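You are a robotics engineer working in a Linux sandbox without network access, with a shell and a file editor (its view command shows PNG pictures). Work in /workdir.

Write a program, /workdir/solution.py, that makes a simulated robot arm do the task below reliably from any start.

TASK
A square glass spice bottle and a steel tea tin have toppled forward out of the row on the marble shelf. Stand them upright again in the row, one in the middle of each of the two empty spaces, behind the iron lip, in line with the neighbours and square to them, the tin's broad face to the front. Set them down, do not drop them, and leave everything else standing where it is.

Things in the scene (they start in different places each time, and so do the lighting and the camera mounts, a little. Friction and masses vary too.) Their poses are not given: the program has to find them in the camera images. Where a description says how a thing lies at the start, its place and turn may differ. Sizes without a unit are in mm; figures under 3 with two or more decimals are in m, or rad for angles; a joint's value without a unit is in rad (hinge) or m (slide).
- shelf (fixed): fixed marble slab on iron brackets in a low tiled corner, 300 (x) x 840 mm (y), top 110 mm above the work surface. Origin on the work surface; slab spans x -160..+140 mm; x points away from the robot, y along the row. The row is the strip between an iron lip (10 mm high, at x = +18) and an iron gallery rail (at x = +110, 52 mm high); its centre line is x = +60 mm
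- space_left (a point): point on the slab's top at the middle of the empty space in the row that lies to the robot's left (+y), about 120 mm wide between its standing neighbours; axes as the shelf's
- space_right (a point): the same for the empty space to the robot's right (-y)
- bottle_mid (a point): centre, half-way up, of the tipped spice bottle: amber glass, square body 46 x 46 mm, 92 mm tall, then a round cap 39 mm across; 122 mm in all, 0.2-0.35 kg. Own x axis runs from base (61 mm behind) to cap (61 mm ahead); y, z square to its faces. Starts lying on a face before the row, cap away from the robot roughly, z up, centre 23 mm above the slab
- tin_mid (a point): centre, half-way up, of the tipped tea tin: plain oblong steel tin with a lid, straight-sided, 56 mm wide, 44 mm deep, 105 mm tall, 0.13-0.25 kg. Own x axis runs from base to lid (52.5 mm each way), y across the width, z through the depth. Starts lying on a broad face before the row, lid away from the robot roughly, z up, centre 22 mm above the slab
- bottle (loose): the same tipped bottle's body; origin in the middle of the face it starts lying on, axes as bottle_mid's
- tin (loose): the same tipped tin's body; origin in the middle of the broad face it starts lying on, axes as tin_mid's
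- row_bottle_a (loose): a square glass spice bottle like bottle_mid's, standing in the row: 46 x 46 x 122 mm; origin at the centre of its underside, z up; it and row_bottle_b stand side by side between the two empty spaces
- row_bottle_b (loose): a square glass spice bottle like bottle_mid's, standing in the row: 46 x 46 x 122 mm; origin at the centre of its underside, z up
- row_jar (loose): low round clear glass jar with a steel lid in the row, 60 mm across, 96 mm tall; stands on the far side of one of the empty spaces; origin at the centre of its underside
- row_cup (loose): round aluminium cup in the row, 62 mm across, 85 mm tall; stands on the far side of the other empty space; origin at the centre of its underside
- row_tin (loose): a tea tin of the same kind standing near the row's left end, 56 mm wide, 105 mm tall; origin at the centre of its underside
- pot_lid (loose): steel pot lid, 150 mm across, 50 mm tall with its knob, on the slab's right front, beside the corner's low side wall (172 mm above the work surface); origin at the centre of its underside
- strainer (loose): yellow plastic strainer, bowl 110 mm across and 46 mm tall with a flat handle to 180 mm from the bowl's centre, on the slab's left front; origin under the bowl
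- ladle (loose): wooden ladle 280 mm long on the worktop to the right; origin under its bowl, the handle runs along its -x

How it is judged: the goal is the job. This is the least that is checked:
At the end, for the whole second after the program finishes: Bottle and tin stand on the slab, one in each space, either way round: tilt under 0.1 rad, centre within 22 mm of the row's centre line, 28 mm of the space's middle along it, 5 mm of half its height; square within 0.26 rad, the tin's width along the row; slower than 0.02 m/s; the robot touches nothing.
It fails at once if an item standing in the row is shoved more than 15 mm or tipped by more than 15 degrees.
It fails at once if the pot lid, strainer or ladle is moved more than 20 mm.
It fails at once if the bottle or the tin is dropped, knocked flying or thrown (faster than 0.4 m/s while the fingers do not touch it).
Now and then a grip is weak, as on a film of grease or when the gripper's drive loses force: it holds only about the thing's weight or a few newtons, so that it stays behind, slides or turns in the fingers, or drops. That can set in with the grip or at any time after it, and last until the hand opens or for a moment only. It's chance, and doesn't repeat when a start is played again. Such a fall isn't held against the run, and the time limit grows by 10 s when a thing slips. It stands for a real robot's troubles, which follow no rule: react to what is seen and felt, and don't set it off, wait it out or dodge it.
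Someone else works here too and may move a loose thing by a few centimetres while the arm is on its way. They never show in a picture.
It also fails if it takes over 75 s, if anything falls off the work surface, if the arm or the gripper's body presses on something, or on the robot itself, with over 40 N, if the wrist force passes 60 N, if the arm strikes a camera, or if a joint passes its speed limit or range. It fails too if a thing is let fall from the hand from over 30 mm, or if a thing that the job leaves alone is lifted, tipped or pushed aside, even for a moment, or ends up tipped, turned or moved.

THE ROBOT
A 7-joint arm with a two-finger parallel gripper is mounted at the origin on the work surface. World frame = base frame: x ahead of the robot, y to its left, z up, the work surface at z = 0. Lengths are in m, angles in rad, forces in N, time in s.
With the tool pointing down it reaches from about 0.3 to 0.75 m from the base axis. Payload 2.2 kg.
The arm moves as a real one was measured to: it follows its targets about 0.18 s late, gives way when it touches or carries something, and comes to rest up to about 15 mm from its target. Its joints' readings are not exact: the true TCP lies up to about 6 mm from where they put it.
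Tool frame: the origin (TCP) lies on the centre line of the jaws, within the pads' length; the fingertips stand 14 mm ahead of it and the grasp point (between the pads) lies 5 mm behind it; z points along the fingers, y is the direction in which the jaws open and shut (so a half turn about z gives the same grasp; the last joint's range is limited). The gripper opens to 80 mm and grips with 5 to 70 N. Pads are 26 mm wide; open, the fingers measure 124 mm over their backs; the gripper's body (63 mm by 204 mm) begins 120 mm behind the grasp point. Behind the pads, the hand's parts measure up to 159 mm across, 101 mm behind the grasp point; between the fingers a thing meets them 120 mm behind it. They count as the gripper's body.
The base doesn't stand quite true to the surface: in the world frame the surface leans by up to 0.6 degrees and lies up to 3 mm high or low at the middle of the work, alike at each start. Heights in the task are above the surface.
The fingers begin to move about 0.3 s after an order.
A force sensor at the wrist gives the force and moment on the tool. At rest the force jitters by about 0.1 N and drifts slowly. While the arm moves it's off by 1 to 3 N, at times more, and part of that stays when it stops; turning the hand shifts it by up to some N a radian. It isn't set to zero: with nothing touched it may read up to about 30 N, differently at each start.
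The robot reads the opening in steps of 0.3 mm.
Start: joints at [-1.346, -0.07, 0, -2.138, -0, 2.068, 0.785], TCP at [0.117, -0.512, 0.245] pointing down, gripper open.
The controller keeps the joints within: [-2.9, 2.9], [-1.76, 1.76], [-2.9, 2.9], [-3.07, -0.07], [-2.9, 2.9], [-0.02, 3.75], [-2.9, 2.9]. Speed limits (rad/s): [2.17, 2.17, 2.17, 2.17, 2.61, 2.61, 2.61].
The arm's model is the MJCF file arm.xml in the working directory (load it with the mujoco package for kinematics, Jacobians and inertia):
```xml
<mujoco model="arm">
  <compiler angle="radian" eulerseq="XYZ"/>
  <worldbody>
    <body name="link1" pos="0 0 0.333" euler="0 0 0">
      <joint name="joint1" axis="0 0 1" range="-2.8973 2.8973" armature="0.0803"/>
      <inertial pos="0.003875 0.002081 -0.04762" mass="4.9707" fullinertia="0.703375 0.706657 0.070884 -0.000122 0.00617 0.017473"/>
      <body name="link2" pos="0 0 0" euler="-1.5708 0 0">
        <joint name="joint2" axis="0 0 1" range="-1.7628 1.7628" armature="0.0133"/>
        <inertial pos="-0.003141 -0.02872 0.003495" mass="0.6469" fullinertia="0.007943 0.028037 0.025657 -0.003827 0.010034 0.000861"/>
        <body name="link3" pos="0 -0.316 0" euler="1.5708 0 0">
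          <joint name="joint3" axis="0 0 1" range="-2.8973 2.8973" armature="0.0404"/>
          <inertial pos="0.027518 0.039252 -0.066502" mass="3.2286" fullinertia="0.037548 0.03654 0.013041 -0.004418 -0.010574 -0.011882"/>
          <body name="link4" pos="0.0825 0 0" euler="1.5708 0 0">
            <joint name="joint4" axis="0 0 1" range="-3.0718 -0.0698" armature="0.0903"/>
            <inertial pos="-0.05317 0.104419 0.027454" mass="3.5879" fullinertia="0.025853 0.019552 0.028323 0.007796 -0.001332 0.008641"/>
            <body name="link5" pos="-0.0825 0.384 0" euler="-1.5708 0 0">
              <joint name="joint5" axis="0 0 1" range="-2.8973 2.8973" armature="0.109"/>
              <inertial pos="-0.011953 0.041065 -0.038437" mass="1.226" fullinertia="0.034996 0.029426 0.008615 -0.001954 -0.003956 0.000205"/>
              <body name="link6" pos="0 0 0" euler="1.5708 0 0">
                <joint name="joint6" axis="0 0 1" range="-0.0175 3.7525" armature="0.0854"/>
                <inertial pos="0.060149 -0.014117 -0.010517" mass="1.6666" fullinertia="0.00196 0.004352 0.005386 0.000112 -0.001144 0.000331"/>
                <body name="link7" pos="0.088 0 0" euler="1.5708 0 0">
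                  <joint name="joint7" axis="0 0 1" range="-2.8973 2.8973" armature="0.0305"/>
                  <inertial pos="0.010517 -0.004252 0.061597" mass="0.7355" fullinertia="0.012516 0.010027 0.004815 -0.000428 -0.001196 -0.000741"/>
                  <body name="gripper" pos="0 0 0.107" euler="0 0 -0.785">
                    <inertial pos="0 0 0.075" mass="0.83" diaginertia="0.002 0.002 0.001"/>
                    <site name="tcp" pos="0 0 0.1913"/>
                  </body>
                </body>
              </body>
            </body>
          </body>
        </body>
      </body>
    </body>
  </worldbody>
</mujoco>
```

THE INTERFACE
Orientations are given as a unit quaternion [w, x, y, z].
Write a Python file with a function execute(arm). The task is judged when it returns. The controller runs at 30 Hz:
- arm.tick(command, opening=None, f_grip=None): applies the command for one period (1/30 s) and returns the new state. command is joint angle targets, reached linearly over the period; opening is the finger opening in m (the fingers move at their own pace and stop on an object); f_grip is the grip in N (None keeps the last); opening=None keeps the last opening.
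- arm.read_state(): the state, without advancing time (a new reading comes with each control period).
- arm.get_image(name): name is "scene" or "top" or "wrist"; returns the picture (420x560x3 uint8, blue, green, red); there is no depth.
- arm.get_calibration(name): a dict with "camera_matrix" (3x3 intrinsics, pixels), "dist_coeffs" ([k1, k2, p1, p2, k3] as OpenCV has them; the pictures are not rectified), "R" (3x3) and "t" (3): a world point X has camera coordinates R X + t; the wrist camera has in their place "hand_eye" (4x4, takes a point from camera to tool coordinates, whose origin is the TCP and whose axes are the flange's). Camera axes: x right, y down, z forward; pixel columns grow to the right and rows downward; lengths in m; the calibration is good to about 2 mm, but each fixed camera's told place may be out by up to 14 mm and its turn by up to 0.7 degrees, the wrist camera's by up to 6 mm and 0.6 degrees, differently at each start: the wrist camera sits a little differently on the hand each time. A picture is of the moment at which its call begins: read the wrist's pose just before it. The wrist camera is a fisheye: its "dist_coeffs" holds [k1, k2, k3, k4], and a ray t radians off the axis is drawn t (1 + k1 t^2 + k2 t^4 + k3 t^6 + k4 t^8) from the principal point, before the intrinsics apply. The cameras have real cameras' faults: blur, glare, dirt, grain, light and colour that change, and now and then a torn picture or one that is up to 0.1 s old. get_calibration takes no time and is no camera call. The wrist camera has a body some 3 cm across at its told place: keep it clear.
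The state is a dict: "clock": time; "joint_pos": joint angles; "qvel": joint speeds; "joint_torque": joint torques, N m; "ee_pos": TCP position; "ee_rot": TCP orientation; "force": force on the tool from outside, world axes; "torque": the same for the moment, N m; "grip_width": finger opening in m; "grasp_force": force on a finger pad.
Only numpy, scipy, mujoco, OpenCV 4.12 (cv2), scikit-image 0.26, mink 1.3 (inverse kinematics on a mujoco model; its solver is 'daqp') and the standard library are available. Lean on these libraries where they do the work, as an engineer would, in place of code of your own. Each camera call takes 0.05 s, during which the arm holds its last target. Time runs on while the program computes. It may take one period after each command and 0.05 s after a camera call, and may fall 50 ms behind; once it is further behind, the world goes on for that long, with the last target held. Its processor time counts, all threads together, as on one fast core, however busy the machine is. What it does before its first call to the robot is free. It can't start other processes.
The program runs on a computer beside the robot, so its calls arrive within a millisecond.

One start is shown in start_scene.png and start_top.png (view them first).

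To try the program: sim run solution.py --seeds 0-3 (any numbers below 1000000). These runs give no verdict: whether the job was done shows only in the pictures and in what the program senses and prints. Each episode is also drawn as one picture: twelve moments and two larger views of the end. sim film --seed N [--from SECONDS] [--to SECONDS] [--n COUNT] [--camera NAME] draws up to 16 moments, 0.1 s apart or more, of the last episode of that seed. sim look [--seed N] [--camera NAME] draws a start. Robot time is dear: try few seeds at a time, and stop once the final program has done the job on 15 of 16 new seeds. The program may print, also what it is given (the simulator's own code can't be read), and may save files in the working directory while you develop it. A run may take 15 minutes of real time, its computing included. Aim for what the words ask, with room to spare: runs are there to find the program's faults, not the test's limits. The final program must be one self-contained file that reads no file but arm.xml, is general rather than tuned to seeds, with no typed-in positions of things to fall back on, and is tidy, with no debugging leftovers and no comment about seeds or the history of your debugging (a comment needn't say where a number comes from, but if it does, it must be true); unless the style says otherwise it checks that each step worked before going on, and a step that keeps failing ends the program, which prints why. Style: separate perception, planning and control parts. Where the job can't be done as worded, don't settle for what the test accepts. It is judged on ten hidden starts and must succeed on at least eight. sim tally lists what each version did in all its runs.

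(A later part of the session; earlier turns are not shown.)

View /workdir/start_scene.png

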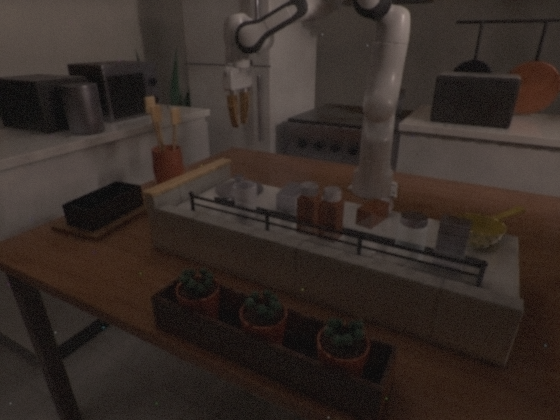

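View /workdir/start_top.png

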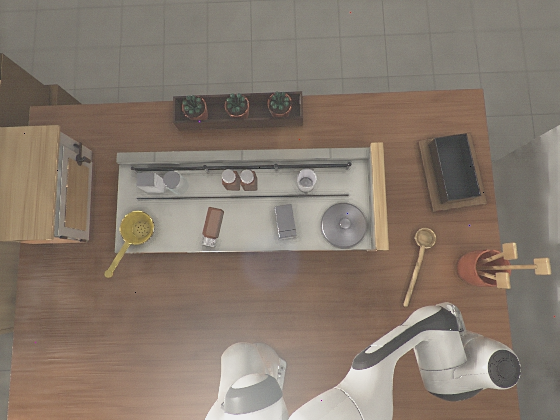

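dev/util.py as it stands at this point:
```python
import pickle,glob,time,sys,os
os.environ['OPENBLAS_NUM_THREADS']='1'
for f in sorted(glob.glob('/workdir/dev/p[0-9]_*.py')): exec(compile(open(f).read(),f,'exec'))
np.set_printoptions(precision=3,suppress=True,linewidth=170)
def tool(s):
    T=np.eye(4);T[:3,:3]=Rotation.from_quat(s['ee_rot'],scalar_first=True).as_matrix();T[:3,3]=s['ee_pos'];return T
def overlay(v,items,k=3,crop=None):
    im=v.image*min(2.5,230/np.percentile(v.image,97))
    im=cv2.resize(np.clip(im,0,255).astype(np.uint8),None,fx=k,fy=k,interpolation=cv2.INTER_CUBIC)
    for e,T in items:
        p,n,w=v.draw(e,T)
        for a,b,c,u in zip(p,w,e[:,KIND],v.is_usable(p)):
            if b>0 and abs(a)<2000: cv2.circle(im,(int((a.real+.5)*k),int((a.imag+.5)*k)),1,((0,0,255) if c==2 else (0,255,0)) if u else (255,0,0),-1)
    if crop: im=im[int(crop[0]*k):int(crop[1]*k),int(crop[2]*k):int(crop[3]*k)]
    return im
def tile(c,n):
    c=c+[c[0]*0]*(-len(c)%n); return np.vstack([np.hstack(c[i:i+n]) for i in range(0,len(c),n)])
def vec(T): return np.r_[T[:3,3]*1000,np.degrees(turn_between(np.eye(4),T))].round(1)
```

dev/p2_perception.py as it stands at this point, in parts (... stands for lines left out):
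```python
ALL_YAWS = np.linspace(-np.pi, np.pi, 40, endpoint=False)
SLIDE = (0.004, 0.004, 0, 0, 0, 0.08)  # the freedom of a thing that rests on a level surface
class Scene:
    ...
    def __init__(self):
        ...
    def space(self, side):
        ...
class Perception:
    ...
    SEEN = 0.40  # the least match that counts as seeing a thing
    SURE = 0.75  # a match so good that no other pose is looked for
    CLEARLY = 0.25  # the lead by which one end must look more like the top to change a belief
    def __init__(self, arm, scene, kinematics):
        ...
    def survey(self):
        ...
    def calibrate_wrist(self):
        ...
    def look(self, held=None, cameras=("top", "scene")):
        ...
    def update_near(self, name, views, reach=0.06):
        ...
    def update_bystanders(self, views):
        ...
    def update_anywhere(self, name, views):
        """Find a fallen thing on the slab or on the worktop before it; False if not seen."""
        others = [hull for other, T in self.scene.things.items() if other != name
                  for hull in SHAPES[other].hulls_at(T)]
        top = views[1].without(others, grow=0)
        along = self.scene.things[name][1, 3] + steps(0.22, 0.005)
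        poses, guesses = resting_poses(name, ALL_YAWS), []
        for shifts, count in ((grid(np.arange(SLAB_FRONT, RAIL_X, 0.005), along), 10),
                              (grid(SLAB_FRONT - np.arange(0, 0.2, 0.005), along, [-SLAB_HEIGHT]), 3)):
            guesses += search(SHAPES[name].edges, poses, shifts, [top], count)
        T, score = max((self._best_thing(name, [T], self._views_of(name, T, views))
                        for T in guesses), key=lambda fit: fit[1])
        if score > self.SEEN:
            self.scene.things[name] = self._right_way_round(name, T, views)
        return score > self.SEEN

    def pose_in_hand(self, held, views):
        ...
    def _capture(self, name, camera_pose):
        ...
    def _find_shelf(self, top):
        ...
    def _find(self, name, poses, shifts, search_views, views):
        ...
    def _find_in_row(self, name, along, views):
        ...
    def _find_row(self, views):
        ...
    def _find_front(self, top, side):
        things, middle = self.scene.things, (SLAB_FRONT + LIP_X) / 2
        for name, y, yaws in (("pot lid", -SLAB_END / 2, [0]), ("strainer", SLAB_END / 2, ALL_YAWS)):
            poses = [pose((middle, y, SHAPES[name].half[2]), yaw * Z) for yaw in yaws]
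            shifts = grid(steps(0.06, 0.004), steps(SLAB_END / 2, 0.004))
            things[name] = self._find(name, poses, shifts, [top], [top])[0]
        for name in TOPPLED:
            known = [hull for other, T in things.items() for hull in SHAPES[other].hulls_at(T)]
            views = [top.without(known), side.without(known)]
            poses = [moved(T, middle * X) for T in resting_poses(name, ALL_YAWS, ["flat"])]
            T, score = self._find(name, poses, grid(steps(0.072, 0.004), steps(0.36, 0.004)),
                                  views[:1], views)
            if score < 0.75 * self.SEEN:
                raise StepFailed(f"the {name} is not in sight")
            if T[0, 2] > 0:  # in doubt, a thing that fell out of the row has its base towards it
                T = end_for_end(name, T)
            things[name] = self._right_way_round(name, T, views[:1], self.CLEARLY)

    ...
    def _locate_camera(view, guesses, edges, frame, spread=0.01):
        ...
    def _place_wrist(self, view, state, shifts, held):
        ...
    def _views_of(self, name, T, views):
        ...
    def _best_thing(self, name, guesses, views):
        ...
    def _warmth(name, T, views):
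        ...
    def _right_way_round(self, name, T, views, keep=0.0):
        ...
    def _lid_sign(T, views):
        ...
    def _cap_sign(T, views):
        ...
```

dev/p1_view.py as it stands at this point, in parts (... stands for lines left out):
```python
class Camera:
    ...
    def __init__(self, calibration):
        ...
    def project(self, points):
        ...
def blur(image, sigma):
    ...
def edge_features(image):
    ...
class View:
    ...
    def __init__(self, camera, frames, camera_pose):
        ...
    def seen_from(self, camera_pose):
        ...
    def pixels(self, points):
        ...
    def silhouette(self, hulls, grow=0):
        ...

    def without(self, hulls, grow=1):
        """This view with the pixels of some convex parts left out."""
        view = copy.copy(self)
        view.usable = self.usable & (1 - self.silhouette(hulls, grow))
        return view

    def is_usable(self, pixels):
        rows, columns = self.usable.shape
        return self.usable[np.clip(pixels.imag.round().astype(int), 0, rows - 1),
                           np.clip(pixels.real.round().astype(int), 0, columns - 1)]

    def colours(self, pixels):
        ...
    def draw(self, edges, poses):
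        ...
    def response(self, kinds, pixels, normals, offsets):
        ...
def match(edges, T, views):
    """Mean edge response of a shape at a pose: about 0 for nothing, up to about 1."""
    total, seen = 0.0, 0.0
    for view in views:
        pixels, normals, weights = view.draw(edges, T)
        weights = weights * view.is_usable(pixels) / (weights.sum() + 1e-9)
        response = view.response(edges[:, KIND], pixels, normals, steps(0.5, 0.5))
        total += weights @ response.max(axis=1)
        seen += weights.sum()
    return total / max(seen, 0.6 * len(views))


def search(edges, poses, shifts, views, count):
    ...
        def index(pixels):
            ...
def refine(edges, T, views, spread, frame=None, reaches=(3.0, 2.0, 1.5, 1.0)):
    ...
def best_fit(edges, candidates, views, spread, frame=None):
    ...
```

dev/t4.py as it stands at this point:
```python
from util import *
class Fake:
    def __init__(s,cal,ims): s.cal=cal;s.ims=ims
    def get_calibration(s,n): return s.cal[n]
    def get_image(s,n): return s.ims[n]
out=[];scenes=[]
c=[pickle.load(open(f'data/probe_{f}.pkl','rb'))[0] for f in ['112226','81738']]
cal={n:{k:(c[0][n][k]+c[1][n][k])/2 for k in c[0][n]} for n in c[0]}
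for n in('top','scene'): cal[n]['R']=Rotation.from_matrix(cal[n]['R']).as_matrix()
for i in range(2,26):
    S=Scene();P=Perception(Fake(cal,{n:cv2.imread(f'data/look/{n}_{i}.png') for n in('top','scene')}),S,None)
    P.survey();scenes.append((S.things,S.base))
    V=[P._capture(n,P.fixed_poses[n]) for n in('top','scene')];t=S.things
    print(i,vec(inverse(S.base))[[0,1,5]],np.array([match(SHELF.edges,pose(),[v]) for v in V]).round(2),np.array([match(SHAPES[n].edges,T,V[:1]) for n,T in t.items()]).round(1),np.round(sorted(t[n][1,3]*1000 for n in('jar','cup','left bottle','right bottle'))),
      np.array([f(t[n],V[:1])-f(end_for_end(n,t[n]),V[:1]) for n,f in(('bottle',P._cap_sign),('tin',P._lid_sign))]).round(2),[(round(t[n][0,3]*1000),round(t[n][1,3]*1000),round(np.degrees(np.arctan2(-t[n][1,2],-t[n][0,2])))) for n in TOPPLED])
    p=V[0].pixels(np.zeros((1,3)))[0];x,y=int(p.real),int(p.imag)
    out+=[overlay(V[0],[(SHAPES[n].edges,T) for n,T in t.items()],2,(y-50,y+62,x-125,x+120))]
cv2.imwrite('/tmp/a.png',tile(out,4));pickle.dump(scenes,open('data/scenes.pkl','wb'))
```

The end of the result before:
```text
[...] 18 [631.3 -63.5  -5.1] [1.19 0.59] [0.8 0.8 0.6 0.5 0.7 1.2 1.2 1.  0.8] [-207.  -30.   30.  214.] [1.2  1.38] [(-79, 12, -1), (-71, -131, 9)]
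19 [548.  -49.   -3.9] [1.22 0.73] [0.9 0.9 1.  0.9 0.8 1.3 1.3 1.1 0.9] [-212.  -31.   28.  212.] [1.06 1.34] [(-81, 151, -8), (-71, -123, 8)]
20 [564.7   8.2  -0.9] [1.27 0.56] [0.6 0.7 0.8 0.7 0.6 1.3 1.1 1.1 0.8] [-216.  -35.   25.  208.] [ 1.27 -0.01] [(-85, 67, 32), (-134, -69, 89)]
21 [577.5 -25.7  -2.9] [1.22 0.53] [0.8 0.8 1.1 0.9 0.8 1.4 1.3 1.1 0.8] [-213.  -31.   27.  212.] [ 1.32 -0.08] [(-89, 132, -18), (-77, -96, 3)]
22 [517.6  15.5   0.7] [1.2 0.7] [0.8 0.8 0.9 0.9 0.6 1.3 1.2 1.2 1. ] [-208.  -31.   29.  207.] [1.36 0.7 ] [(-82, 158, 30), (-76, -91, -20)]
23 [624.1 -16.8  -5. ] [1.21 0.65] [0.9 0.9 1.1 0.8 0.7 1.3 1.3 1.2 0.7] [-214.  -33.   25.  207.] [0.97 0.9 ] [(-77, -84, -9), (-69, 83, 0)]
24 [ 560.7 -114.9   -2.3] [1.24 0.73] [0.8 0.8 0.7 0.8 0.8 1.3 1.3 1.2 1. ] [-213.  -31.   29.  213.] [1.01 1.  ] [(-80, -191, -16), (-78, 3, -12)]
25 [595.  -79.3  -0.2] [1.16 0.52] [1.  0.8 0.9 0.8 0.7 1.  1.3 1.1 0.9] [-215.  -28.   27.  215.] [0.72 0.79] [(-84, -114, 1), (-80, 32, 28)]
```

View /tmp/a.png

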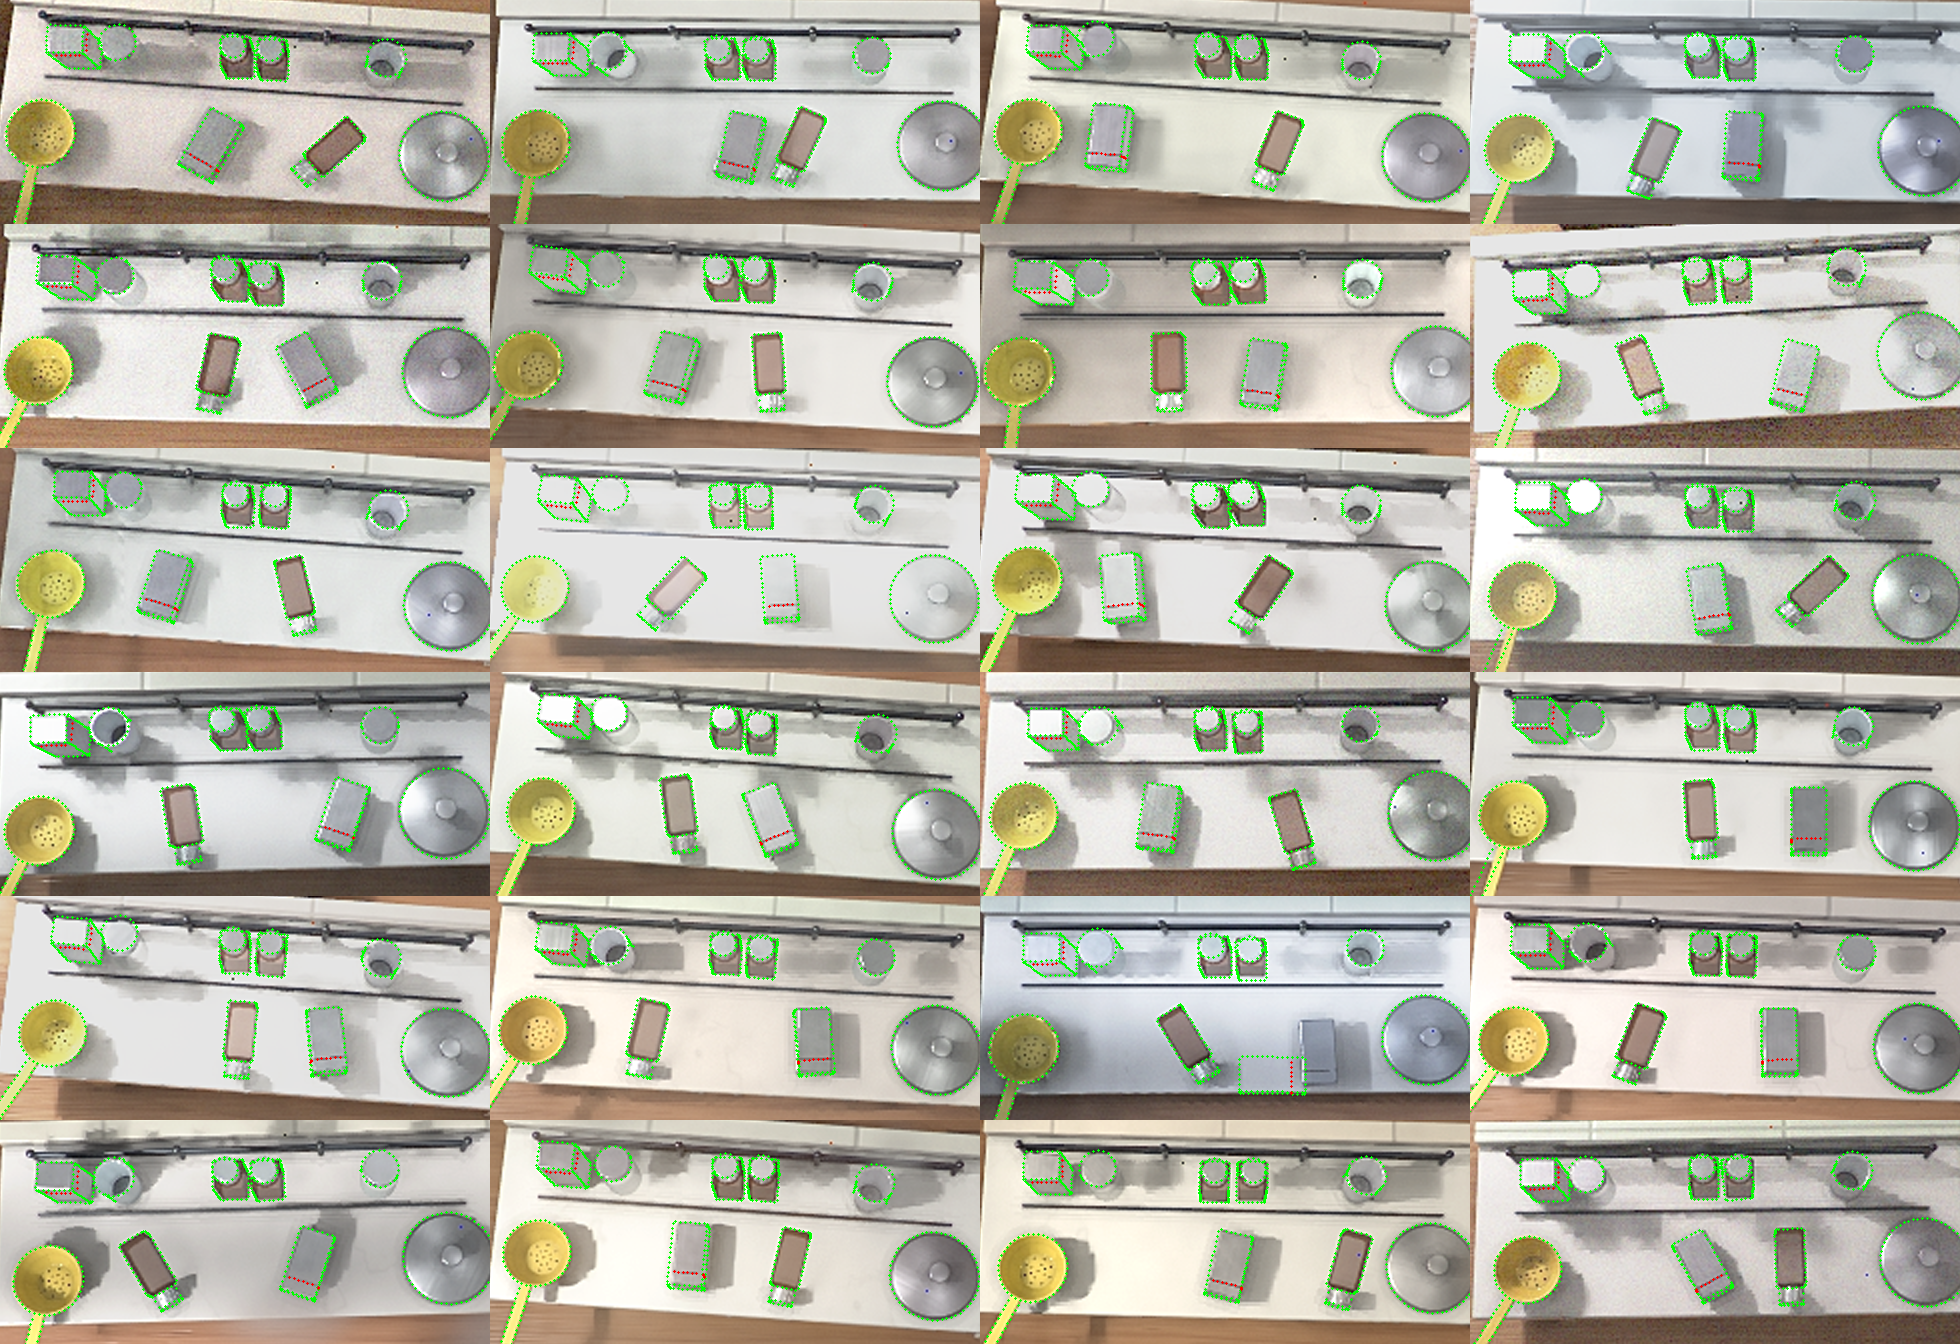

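```bash
cd /workdir; python3 - <<'E'
s=open('dev/p2_perception.py').read()
s=s.replace("views = [top.without(known), side.without(known)]","views = [view.without(known).discounting(SHELF.edges) for view in (top, side)]")
s=s.replace("top = views[1].without(others, grow=0)","top = views[1].without(others, grow=0).discounting(SHELF.edges)")
s=s.replace('''("strainer", SLAB_END / 2, ALL_YAWS)):''','''
                              ("strainer", SLAB_END / 2, np.pi + steps(1.2, 0.04))):''').replace("[0]), \n","[0]),\n")
open('dev/p2_perception.py','w').write(s)
s=open('dev/p1_view.py').read()
s=s.replace('''    def is_usable(''','''    def discounting(self, edges):
        """This view with known edges wiped out, so that nothing else is fitted to them."""
        pixels, normals, weights = self.draw(edges, pose())
        rest = np.ones_like(self.usable)
        for pixel, along in zip(pixels[weights > 0], (7j * normals * weights)[weights > 0]):
            ends = [(round(end.real), round(end.imag)) for end in (pixel - along, pixel + along)]
            cv2.line(rest, *ends, 0, 2)
        view = copy.copy(self)
        view.features = cv2.copyTo(self.features, np.tile(rest, 2))
        return view

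    def is_usable(''')
s=s.replace("total += weights @ response.max(axis=1)","total += weights @ np.minimum(response.max(axis=1), 1)")
s=s.replace("about 0 for nothing, up to about 1","from about 0 for nothing up to 1")
open('dev/p1_view.py','w').write(s)
E
cat > dev/p3_planning.py <<'E'


# ======================================================================================
# Planning
# ======================================================================================

class Kinematics:
    """Forward and inverse kinematics, in the robot's frame."""

    def __init__(self):
        self.model = mujoco.MjModel.from_xml_path("arm.xml")
        self.low, self.high = (self.model.jnt_range + (0.10, -0.10)).T
        self.low[5] = 0.9  # keeps the hand and its camera away from the forearm
        self.model.jnt_range[:] = np.c_[self.low, self.high]
        self.model.jnt_range[6] *= 4  # the last joint is wrapped into its range afterwards
        self.configuration = mink.Configuration(self.model)
        self.limits = [mink.ConfigurationLimit(self.model)]
        self.reach = mink.FrameTask("tcp", "site", 1.0, 0.3, lm_damping=0.3)
        self.posture = mink.PostureTask(self.model, 0.004)

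    def forward(self, q):
        self.configuration.update(np.array(q))
        return self.configuration.get_transform_frame_to_world("tcp", "site").as_matrix()

    def solve(self, T, seed, relax=0):
        """Joints near `seed` that put the tool at T, or None.

        During the first `relax` iterations the spare freedom moves the joints off their limits.
        """
        self.configuration.update(np.clip(seed, *self.model.jnt_range.T))
        self.reach.set_target(mink.SE3.from_matrix(T))
        for iteration in range(relax + 6):
            q = self.configuration.q
            below, above = self._crowding(q)
            self.posture.set_target(q + 0.6 * (below - above) * (iteration < relax))
            step = mink.solve_ik(self.configuration, [self.reach, self.posture], 1.0, "daqp",
                                 limits=self.limits)
            self.configuration.integrate_inplace(step, 1.0)
            if iteration >= relax and abs(self.reach.compute_error(self.configuration)).max() < 4e-4:
                return self.configuration.q
        return None

    def postures(self, T):
        """The different ways to reach T, with the wrist straight or rolled to either side."""
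        heading, found = np.arctan2(T[1, 3], T[0, 3]), []
        for swivel, roll in ((0, 0), (-0.5, -2.0), (0.5, 2.0)):
            seed = np.array([heading - swivel, -0.2, swivel, -2.4, roll, 2.7, 0])
            x_axis = self.forward(seed)[:3, :3].T @ T[:3, 0]
            seed[6] = np.arctan2(x_axis[1], x_axis[0])
            q = self.solve(T, seed, relax=8)
            if q is not None and all(abs(q - other)[:6].max() > 0.3 for other in found):
                found.append(q)
        return found

    def within_limits(self, q):
        return np.all((self.low - 0.02 <= q) & (q <= self.high + 0.02))

    def strain(self, q):
        """Grows to 1 for each joint that comes up to a limit."""
        return np.sum(self._crowding(q)) + np.exp((abs(q[6]) - self.high[6]) / 0.2)

    def link_hulls(self, q):
        """Convex hulls round the arm's links."""
        self.configuration.update(np.array(q))
        ball = grid(*[(-1, -0.4, 0.4, 1)] * 3)
        ball /= np.linalg.norm(ball, axis=1, keepdims=True)
        bodies = [self.configuration.data.body(link[0]) for link in LINKS]
        return [np.vstack([a + radius * ball, b + radius * ball]) @ body.xmat.reshape(3, 3).T
                + body.xpos for body, (_, a, b, radius) in zip(bodies, LINKS)]

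    def _crowding(self, q):
        return np.exp(np.array([self.low - q, q - self.high]).clip(max=0) / 0.25) * (np.arange(7) < 6)


class Obstacles:
    """Measures the room between the robot, with what it holds, and the scene."""

    RANGE = 0.025  # larger gaps are not measured
    BODY_ALLOWANCE = 0.008  # extra room for every part but the fingers and the held thing
    WORLD, TRUNK = 1, 2  # collision groups: the scene, and the links that the hand could hit

    def __init__(self, scene, camera_position):
        self.scene = scene
        spec = mujoco.MjSpec.from_file("arm.xml")

        def add(body, hulls, moves):
            for hull in hulls:
                mesh = spec.add_mesh(name=f"hull {len(spec.meshes)}", uservert=hull.ravel())
                body.add_geom(type=mujoco.mjtGeom.mjGEOM_MESH, meshname=mesh.name,
                              contype=(self.WORLD | self.TRUNK) * moves,
                              conaffinity=self.WORLD * (not moves), margin=self.RANGE * moves)

        for name, a, b, radius in LINKS:
            trunk, forearm = name in ("world", "link1", "link2"), name in ("link5", "link6", "link7")
            spec.body(name).add_geom(
                type=mujoco.mjtGeom.mjGEOM_CAPSULE, fromto=[*a, *b], size=[radius, 0, 0],
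                contype=self.WORLD * (not trunk) | self.TRUNK * forearm,
                conaffinity=self.TRUNK * trunk, margin=self.RANGE * (not trunk))
        hand = spec.body("gripper").add_body(name="hand", pos=spec.site("tcp").pos)
        *fingers, palm = hand_shape(0.0).hulls
        add(hand, [palm, camera_position + grid(*[(-0.018, 0.018)] * 3)], True)
        for sign, hull in zip((-1, 1), fingers):
            finger = hand.add_body(name=f"finger {sign}")
            finger.add_joint(type=mujoco.mjtJoint.mjJNT_SLIDE, axis=sign * Y)
            add(finger, [hull], True)
        for name in TOPPLED:
            body = spec.worldbody.add_body(name=f"held {name}")
            body.add_freejoint(name=name)
            add(body, SHAPES[name].hulls, True)
        for name, shape in SHAPES.items():
            add(spec.worldbody.add_body(name=name, mocap=True), shape.hulls, False)
        worktop = grid((-0.45, 0.4), (-0.8, 0.8), (-0.2, -SLAB_HEIGHT))
        unsurveyed = [grid((-0.25, 0.3), (0.5 * side, 0.8 * side), (-SLAB_HEIGHT, 0.15))
                      for side in (-1, 1)]  # whatever stands beyond the shelf's ends
        add(spec.worldbody.add_body(name="shelf", mocap=True),
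            [*SHELF.hulls, worktop, *unsurveyed], False)
        self.model = spec.compile()
        self.data = mujoco.MjData(self.model)
        self.allowance = np.array([
            0.0 if self.model.body(body).name.startswith(("finger", "held")) else self.BODY_ALLOWANCE
            for body in self.model.geom_bodyid])

    def clearances(self, path, opening, held=None, things=None):
        """The least gap at each of the path's postures; `things` overrides the scene's poses."""
        to_robot, away = inverse(self.scene.base), pose(5 * Z)
        places = {"shelf": pose(), **self.scene.things, **(things or {})}
        if held:
            places[held[0]] = away
        for name, T in places.items():
            index, place = self.model.body(name).mocapid[0], self._free_joint(to_robot @ T)
            self.data.mocap_pos[index], self.data.mocap_quat[index] = place[:3], place[3:]
        for name in TOPPLED:
            self.data.joint(name).qpos = self._free_joint(away @ away)
        self.data.qpos[7:9] = opening / 2
        gaps = []
        for q in path:
            self.data.qpos[:7] = q
            mujoco.mj_kinematics(self.model, self.data)
            if held:
                tool = pose(self.data.site("tcp").xpos)
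                tool[:3, :3] = self.data.site("tcp").xmat.reshape(3, 3)
                self.data.joint(held[0]).qpos = self._free_joint(tool @ held[1])
                mujoco.mj_kinematics(self.model, self.data)
            mujoco.mj_collision(self.model, self.data)
            contact = self.data.contact
            gaps.append(np.min(contact.dist - self.allowance[contact.geom].min(axis=1),
                               initial=self.RANGE - self.BODY_ALLOWANCE))
        return np.array(gaps)

    @staticmethod
    def _free_joint(T):
        quaternion = np.zeros(4)
        mujoco.mju_mat2Quat(quaternion, T[:3, :3].ravel())
        return np.r_[T[:3, 3], quaternion]


@dataclass
class Transfer:
    """One pick and place."""
    name: str
    grip: np.ndarray  # the thing's pose in the tool frame
    goal: np.ndarray  # the thing's pose when it is set down
    q_pick: np.ndarray
    q_place: np.ndarray
    opening: float = MAX_OPENING  # of the fingers on the way in
    reach: list = None  # joint path to the stand-off from the grasp
    q_entry: np.ndarray = None  # the posture from which the thing goes straight to its goal

    @property
    def width(self):
        return 2 * abs(self.grip[1, :3]) @ SHAPES[self.name].half


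class Planner:
    """Chooses grasps and goals and makes joint paths. Raises StepFailed if there is no way."""

    STAND_OFF = 0.080  # back along the fingers, before a grasp and after a release
    LIFT = 0.035
    HOVER = 0.022  # a thing's height as it passes over the lip
    ENTRY_X = -0.045  # where it is lined up with its space
    TIP_HEIGHT = 0.006  # of the fingertips over the surface at a grasp
    GRASP_HEIGHT = {"bottle": 0.002, "tin": 0.012}  # from the thing's centre towards its top
    MAX_SLANT = np.radians(81)  # of the tool from pointing down

    def __init__(self, scene, kinematics, obstacles):
        self.scene, self.kinematics, self.obstacles = scene, kinematics, obstacles

    def tool(self, q):
        return self.scene.base @ self.kinematics.forward(q)

    def assign_spaces(self):
        """(name, side) in working order, so that neither thing is carried over the other."""
        right, left = sorted(TOPPLED, key=lambda name: self.scene.things[name][1, 3])
        room_left = self.scene.space(1) - self.scene.things[right][1, 3]
        room_right = self.scene.things[left][1, 3] - self.scene.space(-1)
        order = [(left, 1), (right, -1)]
        return order if room_left > room_right else order[::-1]

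    def row_goals(self, name, side):
        """The equivalent poses of a thing standing square in the middle of a space."""
        place = (ROW_X + 0.001, self.scene.space(side) + 0.002 * side, SHAPES[name].half[2])
        turns = 4 if name == "bottle" else 2
        return [pose(place, 2 * np.pi * k / turns * Z) for k in range(turns)]

    def lookout(self, q, y):
        """A path to a posture that looks down on the slab's front at y."""
        T = pose((SLAB_FRONT + 0.04, y, 0.19), np.pi * X)
        target = inverse(self.scene.base) @ T
        heading = np.arctan2(target[1, 3], target[0, 3])
        return self.swing(q, self._solve(T, (heading, -0.2, 0, -2.2, 0, 2.0, 0.8)), MAX_OPENING)

    def transfer(self, name, side, q):
        """Into the row if one grasp can do it, else to a pose from which the next one can."""
        start = self.scene.things[name]
        yaws = steps(np.pi / 2, np.pi / 4)
        options = [lambda: self.row_goals(name, side)]
        if tilt(start) > 0.1:
            options.append(lambda: self._on_free_spot(
                name, start, resting_poses(name, [*yaws, *(yaws[1:-1] + np.pi)], ["upright"])))
        options.append(lambda: self._on_free_spot(name, start, [
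            T @ pose(rotvec=turn * Z) for T in resting_poses(name, yaws, ["flat"])
            for turn in np.arange(4) * np.pi / 2]))
        for goals in options:
            for transfer in self._candidates(name, start, goals(), q):
                try:
                    return self._complete(transfer, start, q)
                except StepFailed:
                    continue
        raise StepFailed(f"found no way to move the {name}")

    def put_down(self, held, q, opening):
        """The level pose before the row that a held thing is nearest to, and a path to above it."""
        name, grip = held
        now = self.tool(q) @ grip
        poses = []
        for up in (*now[:3, :3].T, *-now[:3, :3].T):
            level = moved(now, -now[:3, 3], Rotation.align_vectors(Z, up)[0].as_rotvec())
            poses.append(moved(level, -SHAPES[name].lowest(level) * Z))
        poses.sort(key=lambda T: difference(T, now)[1] + 0.3 * tilt(T))
        for goal in self._on_free_spot(name, now, poses[:4]):
            try:
                above = self._solve(moved(goal, self.HOVER * Z) @ inverse(grip), q, relax=6)
                self._require(self.straight(above, moved(goal, 0.004 * Z) @ inverse(grip)),
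                              opening, held)
                return goal, self.swing(q, above, opening, held)
            except StepFailed:
                continue
        raise StepFailed(f"found no way to put the {name} down")

    def stand_off(self, tool):
        return tool @ pose(-self.STAND_OFF * Z)

    def entry(self, goal):
        """Where a thing is carried to: a little above its goal, and before the row."""
        return moved(goal, (min(self.ENTRY_X - goal[0, 3], 0), 0, self.HOVER))

    def release_opening(self, q, name, width):
        """How far the fingers may open at q: they share the room beside them evenly."""
        room = self.obstacles.clearances([q], width, things={name: pose(5 * Z)})[0]
        return min(width + max(room, 0.010), MAX_OPENING)

    def straight(self, q, *targets):
        """A joint path along which the tool goes in straight lines through the targets."""
        path, start = [np.array(q)], self.tool(q)
        for target in targets:
            distance, angle = difference(start, target)
            shift, turn = (target - start)[:3, 3], turn_between(start, target)
            for share in np.linspace(0, 1, 2 + int(distance / 0.015 + angle / 0.1))[1:]:
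                path.append(self._solve(moved(start, share * shift, share * turn), path[-1]))
                if abs(path[-1] - path[-2]).max() > 0.35:
                    raise StepFailed("a straight move passes too near a singularity")
            start = target
        return path

    def swing(self, q, q_end, opening, held=None):
        """A free path that blends the joints while the TCP follows the lowest arc that is clear."""
        shares = np.linspace(0, 1, 15 + int(4 * abs(q_end - q).max()))
        blends = shares ** 2 * (3 - 2 * shares)
        start, end = self.tool(q)[:3, 3], self.tool(q_end)[:3, 3]
        room = self.obstacles.clearances([q, q_end], opening, held)
        if room[1] < 0.002:
            raise StepFailed("a move would end in a collision")
        needed = np.minimum(0.014, np.minimum(room[0] + 0.06 * blends,
                                              room[1] + 0.06 * (1 - blends)) - 0.003)
        for height in (0.02, 0.05, 0.10, 0.17):
            path = [q]
            for share, blend in zip(shares[1:-1], blends[1:-1]):
                seed = q + blend * (q_end - q)
                T = self.tool(seed)
                T[:3, 3] = start + blend * (end - start) + height * np.sin(np.pi * share) * Z
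                path.append(self._solve(T, seed))
            path.append(q_end)
            if abs(np.diff(path, axis=0)).max() > 0.5:
                break
            if np.all(self.obstacles.clearances(path, opening, held) >= needed):
                return path
        raise StepFailed("found no clear path")

    def _solve(self, T, seed, relax=0):
        q = self.kinematics.solve(inverse(self.scene.base) @ T, seed, relax)
        if q is None or not self.kinematics.within_limits(q):
            raise StepFailed("a pose is out of the arm's reach")
        return q

    def _require(self, path, opening, held=None, things=None, gap=0.002):
        if self.obstacles.clearances(path, opening, held, things).min() < gap:
            raise StepFailed("a straight move is blocked")
        return path[-1]

    def _on_free_spot(self, name, near, poses):
        """Resting poses, moved to a roomy spot on the slab's front that is not far away."""
        spots = grid([(SLAB_FRONT + LIP_X) / 2], steps(SLAB_END / 2, 0.01))
        room = np.min([np.linalg.norm(spots[:, :2] - T[:2, 3], axis=1) - SHAPES[other].half.max()
                       for other, T in self.scene.things.items()
                       if other != name and T[0, 3] < LIP_X], axis=0)
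        spot = spots[np.argmax(np.minimum(room, 0.09) - 0.1 * abs(spots[:, 1] - near[1, 3]))]
        return [moved(T, spot) for T in poses]

    def _grasps(self, name, start, goal):
        """Tool poses in the thing's frame, across two side faces, that suit start and goal."""
        shape, tips = SHAPES[name], grid((-0.013, 0.013), [0], [FINGERTIP])
        for jaws, angle in itertools.product((X, Y), np.radians(np.arange(-180, 180, 7.5))):
            if max(abs(T[2, :3] @ jaws) for T in (start, goal)) > 0.3:
                continue
            if goal[0, 3] > LIP_X and abs(goal[1, :3] @ jaws) < 0.9:
                continue  # in the row the fingers go beside the thing
            ahead = -np.cos(angle) * Z - np.sin(angle) * np.cross(jaws, Z)
            if min(-T[2, :3] @ ahead for T in (start, goal)) < np.cos(self.MAX_SLANT):
                continue
            grasp = pose(self.GRASP_HEIGHT[name] * Z - GRASP_POINT * ahead)
            grasp[:3, :3] = np.c_[np.cross(jaws, ahead), jaws, ahead]
            for T in (start, goal):
                height = transform(T @ grasp, tips)[:, 2].min() - shape.lowest(T)
                grasp[:3, 3] += max(self.TIP_HEIGHT - height, 0) * T[2, :3]
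            yield grasp

    def _awkwardness(self, tool):
        """The arm reaches best with the tool pointing down and a little away from its base."""
        T = inverse(self.scene.base) @ tool
        outward = T[:2, 2] @ T[:2, 3] / np.linalg.norm(T[:2, 3])
        return (np.pi - tilt(T)) ** 2 + 2 * max(-outward, 0) ** 2

    def _candidates(self, name, start, goals, q, batch=3, most=15):
        """Transfers whose two ends the arm can reach, the most promising first."""
        grasps = [(grasp, goal) for goal in goals for grasp in self._grasps(name, start, goal)]
        grasps.sort(key=lambda g: self._awkwardness(start @ g[0]) + self._awkwardness(g[1] @ g[0]))
        to_robot, strain = inverse(self.scene.base), self.kinematics.strain
        for first in range(0, most, batch):
            ranked = []
            for grasp, goal in grasps[first:first + batch]:
                picks = self.kinematics.postures(to_robot @ start @ grasp)
                places = self.kinematics.postures(to_robot @ goal @ grasp) if picks else []
                for *ends, turn in itertools.product(picks, places, (0, np.pi)):
                    ends, turned = np.array(ends), grasp @ pose(rotvec=turn * Z)
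                    ends[:, 6] = (ends[:, 6] + turn + np.pi) % (2 * np.pi) - np.pi
                    if self.kinematics.within_limits(ends):
                        camera_below = (start @ turned)[2, 0] < -0.2
                        cost = (strain(ends[0]) + strain(ends[1]) + 0.8 * camera_below
                                + 0.2 * np.linalg.norm(ends[0] - q)
                                + 0.4 * np.linalg.norm(ends[1] - ends[0]))
                        ranked.append((cost, Transfer(name, inverse(turned), goal, *ends)))
            ranked.sort(key=lambda entry: entry[0])
            yield from (transfer for _, transfer in ranked[:8])

    def _complete(self, transfer, start, q):
        """Check every leg of a transfer and fill in its paths."""
        name, goal, width = transfer.name, transfer.goal, transfer.width
        held, grasp = (name, transfer.grip), inverse(transfer.grip)
        self._require([transfer.q_place], width + 0.010, things={name: goal})
        self._require([transfer.q_pick], width + 0.012)
        way_in = self.straight(transfer.q_pick, self.stand_off(start @ grasp))
        openings = np.linspace(MAX_OPENING, width + 0.012, 4)
        transfer.opening = max(openings, key=lambda opening: min(
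            self.obstacles.clearances(way_in, opening).min(), self.TIP_HEIGHT - 0.001))
        q_stand_off = self._require(way_in, transfer.opening)
        q_lifted = self._require(
            self.straight(transfer.q_pick, moved(start @ grasp, self.LIFT * Z))[-1:], width, held)
        transfer.q_entry = self._require(
            self.straight(transfer.q_place, moved(goal, self.HOVER * Z) @ grasp,
                          self.entry(goal) @ grasp)[1:], width, held)
        self._require(self.straight(transfer.q_place, self.stand_off(goal @ grasp)),
                      width + 0.010, things={name: goal})
        self.swing(q_lifted, transfer.q_entry, width, held)
        transfer.reach = self.swing(q, q_stand_off, transfer.opening)
        return transfer
E
cat > dev/t5.py <<'E'
from util import *
scenes=pickle.load(open('data/scenes.pkl','rb'))
K=Kinematics();S=Scene();O=Obstacles(S,np.array([.083,-.005,-.172]));P=Planner(S,K,O)
rng=np.random.default_rng(0)
for i,(t,b) in enumerate(scenes):
    S.things=dict(t);B=inverse(b)
    if i%2: B[0,3]=.51
    S.base=inverse(B)
    q=np.array([-1.346, -0.07, 0, -2.138, -0, 2.068, 0.785])
    try:
        q=P.lookout(q,0)[-1]
        for n,side in P.assign_spaces():
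            t0=time.process_time();tr=P.transfer(n,side,q);T=P.tool(tr.q_pick)
            print(i,n,round(time.process_time()-t0,2),round(180-np.degrees(tilt(T))),'up' if T[2,0]>0 else 'dn',tr.q_pick.round(1),tr.q_place.round(1),round(tr.opening,3),round(P.release_opening(tr.q_place,n,tr.width)-tr.width,4))
            S.things[n]=tr.goal;q=P.straight(tr.q_place,P.stand_off(P.tool(tr.q_place)))[-1]
    except StepFailed as e: print(i,'FAIL',e)
E
python3 dev/t4.py | sed -n '16,21p'; python3 dev/t5.py
```

```text
17 [642.2   5.1  -2.9] [0.88 0.68] [0.7 0.7 0.6 0.7 0.5 1.  0.9 0.8 0.7] [-215.  -33.   29.  209.] [ 0.99 -0.08] [(-84, 26, 7), (-81, -149, 2)]
18 [631.3 -63.5  -5.1] [0.89 0.55] [0.7 0.7 0.5 0.5 0.6 0.9 0.9 0.8 0.7] [-207.  -30.   30.  214.] [1.2  0.72] [(-79, 12, 0), (-68, -129, 10)]
19 [548.  -49.   -3.9] [0.9  0.67] [0.8 0.7 0.7 0.7 0.7 1.  1.  0.8 0.7] [-212.  -31.   28.  212.] [1.02 0.87] [(-81, 151, -8), (-71, -123, 8)]
20 [564.7   8.2  -0.9] [0.93 0.52] [0.6 0.6 0.7 0.5 0.5 1.  0.9 0.8 0.6] [-207.  -35.   25.  207.] [1.28 0.62] [(-85, 67, 32), (-98, -148, 2)]
21 [577.5 -25.7  -2.9] [0.91 0.5 ] [0.7 0.7 0.8 0.7 0.7 1.  1.  0.8 0.6] [-213.  -31.   27.  212.] [ 1.32 -0.08] [(-89, 132, -18), (-77, -96, 3)]
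22 [517.6  15.5   0.7] [0.89 0.64] [0.7 0.4 0.7 0.8 0.5 1.  0.9 0.8 0.7] [-212.  -20.   29.  207.] [1.35 0.62] [(-82, 158, 30), (-76, -91, -20)]
0 tin 0.09 52 dn [ 0.8 -0.1 -0.3 -2.7 -1.7  2.4  0.1] [ 0.4  0.2 -0.3 -2.3 -1.1  3.   2.1] 0.08 0.0157
0 bottle 0.1 52 dn [ 0.4 -0.1 -0.3 -2.7 -1.7  2.4  0.1] [-0.7  0.1  0.6 -2.5  0.4  3.3  0.4] 0.08 0.0139
1 tin 0.47 22 up [ 0.6 -0.5 -0.6 -2.9 -1.   2.8  1.8] [ 0.8 -0.  -0.5 -2.6 -2.6  2.5  0.5] 0.08 0.016
1 bottle 0.55 30 up [ 0.3 -0.4 -0.6 -2.9 -1.4  2.9  2.2] [-0.9 -0.1  0.7 -2.6  2.7  2.7  1.1] 0.08 0.017
2 bottle 0.12 52 dn [ 0.5 -0.2 -0.5 -2.7 -2.3  2.6  0.2] [-0.2  0.1  0.1 -2.5  0.1  3.2  0.7] 0.08 0.017
2 tin 0.11 37 up [ 1.   0.1 -0.5 -2.4 -1.3  2.8  2.6] [ 0.8  0.3 -0.5 -2.2 -2.   2.9  0. ] 0.08 0.017
3 tin 2.07 0 dn [-0.  -0.2 -0.  -2.6 -0.   2.4  0.8] [-0.  -0.2 -0.  -2.6 -0.   2.4  0.8] 0.08 0.01
3 bottle 0.12 38 up [-0.3 -0.4  0.8 -2.9 -0.9  2.9  2.5] [ 0.8 -0.  -0.5 -2.5 -2.3  2.8  0.1] 0.08 0.017
4 bottle 0.12 37 up [ 0.8 -0.1 -0.5 -2.6 -1.6  2.8  2.7] [ 0.8  0.2 -0.5 -2.2 -2.1  2.9  0.1] 0.08 0.0161
4 tin 0.15 45 up [-0.6 -0.1  0.4 -2.7  1.8  2.7 -1.4] [-0.2  0.2  0.  -2.5 -0.2  3.5 -2.3] 0.08 0.0158
5 bottle 1.85 0 dn [-0.  -0.2  0.  -2.6  0.   2.4  0.7] [-0.  -0.2 -0.  -2.6 -0.   2.4  0.8] 0.08 0.01
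5 tin 0.12 38 up [-0.4 -0.5  0.9 -2.9 -0.9  3.   2.4] [ 0.8  0.  -0.5 -2.4 -2.2  2.8  0.1] 0.08 0.0145
6 tin 0.16 45 dn [ 0.6 -0.2 -0.6 -2.7 -2.2  2.8 -0. ] [-0.1  0.1  0.  -2.6 -0.1  3.5  0.8] 0.08 0.0149
6 bottle 0.13 37 up [ 0.9 -0.  -0.6 -2.6 -1.7  3.   2.7] [ 0.8  0.2 -0.5 -2.2 -2.1  2.9  0. ] 0.08 0.017
7 tin 0.54 22 up [-0.9 -0.5  0.8 -2.9  0.9  2.8  0.1] [-0.8 -0.   0.5 -2.6  2.6  2.5  1.1] 0.08 0.016
7 bottle 0.21 45 up [-0.3 -0.4  0.8 -2.9  2.5  2.9 -1.4] [ 0.7 -0.  -0.6 -2.4 -2.2  3.1 -0.1] 0.08 0.017
8 bottle 0.12 37 up [-0.7 -0.   0.5 -2.6  1.6  2.9 -1.1] [-0.3  0.2  0.1 -2.1  2.5  3.   1.3] 0.08 0.017
8 tin 0.12 37 up [ 0.7 -0.  -0.5 -2.5 -1.5  2.9  2.6] [ 0.4  0.3 -0.3 -2.1 -2.4  3.   0.2] 0.08 0.0147
9 tin 0.3 30 up [-0.7 -0.4  0.6 -2.9  1.4  2.8 -0.7] [-0.9 -0.   0.5 -2.5  2.6  2.7  1.2] 0.08 0.017
9 bottle 0.13 52 dn [ 0.8 -0.2 -0.3 -2.8 -1.4  2.2  0.1] [ 0.6 -0.  -0.6 -2.5 -1.4  3.1  2.2] 0.08 0.017
10 bottle 0.12 52 dn [ 0.7 -0.  -0.4 -2.6 -1.7  2.5  0.1] [ 0.1  0.2 -0.2 -2.4 -0.2  3.2  1. ] 0.08 0.017
10 tin 0.11 37 up [ 1.   0.1 -0.5 -2.4 -1.4  3.   2.5] [ 0.8  0.3 -0.5 -2.1 -1.9  2.9 -0.1] 0.08 0.0163
11 tin 0.47 23 up [ 0.7 -0.6 -1.  -2.9 -1.   2.7  1.3] [ 0.8 -0.  -0.5 -2.6 -2.6  2.5  0.5] 0.08 0.017
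11 bottle 0.28 37 up [-1.2 -0.5  1.  -2.9 -0.8  3.2  2.2] [-0.8 -0.   0.6 -2.5  2.5  2.9  1.3] 0.08 0.017
12 bottle 0.12 38 up [ 0.9 -0.1 -0.6 -2.6 -1.9  3.   2.7] [ 0.8  0.2 -0.5 -2.3 -2.1  2.9  0.1] 0.08 0.017
12 tin 0.12 45 dn [ 0.4 -0.2 -0.6 -2.7 -2.3  2.9 -0. ] [-0.1  0.1 -0.1 -2.6 -0.2  3.5  0.9] 0.08 0.0156
13 tin 0.32 30 up [-0.7 -0.4  0.5 -2.9  1.3  2.7 -0.9] [-0.9 -0.1  0.6 -2.6  2.7  2.7  1.1] 0.08 0.0164
13 bottle 0.14 37 up [-0.4 -0.3  0.9 -2.7  2.3  3.1 -1.1] [ 0.7 -0.  -0.6 -2.5 -2.4  2.9  0.2] 0.08 0.017
14 bottle 0.13 37 up [-0.9 -0.2  0.5 -2.7  1.5  2.7 -1.2] [-0.7  0.1  0.5 -2.3  2.3  2.9  1.4] 0.08 0.017
14 tin 0.16 52 up [-1.  -1.   1.7 -2.7  2.6  2.8 -0.6] [-0.3  0.3  0.6 -2.1  2.   3.5  2.1] 0.08 0.0127
15 bottle 0.58 22 up [ 0.7 -0.5 -0.8 -2.9 -0.9  2.8  1.5] [ 0.8 -0.  -0.5 -2.6 -2.6  2.5  0.5] 0.08 0.017
15 tin 0.13 38 up [ 0.5 -0.4 -1.3 -2.7 -2.2  3.2  2.2] [ 1.2 -0.6 -1.6 -2.5 -2.6  2.9 -0.5] 0.08 0.0145
16 bottle 0.13 37 up [-0.1  0.   0.1 -2.7  0.1  3.4  0.7] [ 0.2  0.3 -0.2 -2.  -2.5  3.   0.2] 0.08 0.017
16 tin 0.12 37 up [ 0.   0.  -0.3 -2.5  1.5  2.9 -1. ] [-0.4  0.3  0.2 -2.   2.4  3.   1.4] 0.08 0.0129
17 tin 0.12 37 up [-0.8 -0.3  0.5 -2.8  1.6  2.8 -1.1] [-0.9 -0.   0.6 -2.5  2.4  2.9  1.4] 0.08 0.0148
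17 bottle 0.13 38 up [-0.8 -0.3  1.6 -2.7  1.8  3.4 -0.1] [-1.3 -0.6  1.7 -2.4  2.6  2.9  2. ] 0.08 0.017
18 bottle 0.24 45 up [-0.3 -0.2  0.5 -2.7  2.   2.7 -1.5] [ 0.6  0.2 -0.5 -2.2 -2.   3.1 -0.2] 0.08 0.017
18 tin 0.12 38 up [-0.7 -0.2  0.5 -2.7  1.8  2.9 -1.1] [-0.5  0.1  0.4 -2.3  2.6  3.   1.2] 0.08 0.01
19 tin 0.29 30 up [-0.7 -0.4  0.6 -2.9  1.4  2.9 -0.6] [-0.9 -0.1  0.6 -2.6  2.6  2.7  1.2] 0.08 0.0152
19 bottle 0.18 52 up [-0.9 -0.9  1.9 -2.6  2.4  3.3 -0.1] [-0.1  0.1  0.6 -2.3  1.9  3.5  2.4] 0.08 0.017
20 tin 0.78 22 up [-0.9 -0.5  0.9 -2.9  0.9  2.8  0.4] [-0.8 -0.   0.5 -2.6  2.7  2.5  1. ] 0.08 0.017
20 bottle 0.21 45 up [-0.2 -0.3  0.7 -2.8  2.4  2.9 -1.5] [ 0.7  0.  -0.6 -2.4 -2.1  3.  -0.2] 0.08 0.0164
21 bottle 0.67 22 up [-0.8 -0.4  0.8 -2.9  0.9  2.8  0.2] [-0.9 -0.1  0.6 -2.7  2.8  2.5  1. ] 0.08 0.017
21 tin 0.12 37 up [-0.7 -0.4  1.3 -2.7  2.2  3.2 -0.7] [-1.3 -0.6  1.7 -2.4  2.7  3.   2. ] 0.08 0.0157
22 tin 1.9 37 dn [ 0.5 -0.2 -0.9 -2.6 -2.3  3.1 -0.3] [ 0.6 -0.2 -1.2 -2.6  1.2  2.4 -1.5] 0.08 0.017
22 bottle 0.13 45 up [-1.1  0.   0.6 -2.5  2.3  3.  -1.6] [-0.9  0.2  0.6 -2.2  1.7  3.   2. ] 0.08 0.0126
23 tin 0.3 37 up [-0.6 -0.4  0.4 -2.9  1.5  2.6 -1.2] [-1.3 -0.5  1.5 -2.5  2.6  2.9  1.9] 0.08 0.017
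23 bottle 0.41 30 up [-0.9 -0.3  0.5 -2.8  1.3  2.8 -0.8] [-0.9  0.   0.5 -2.5  2.4  2.6  1.3] 0.08 0.017
```

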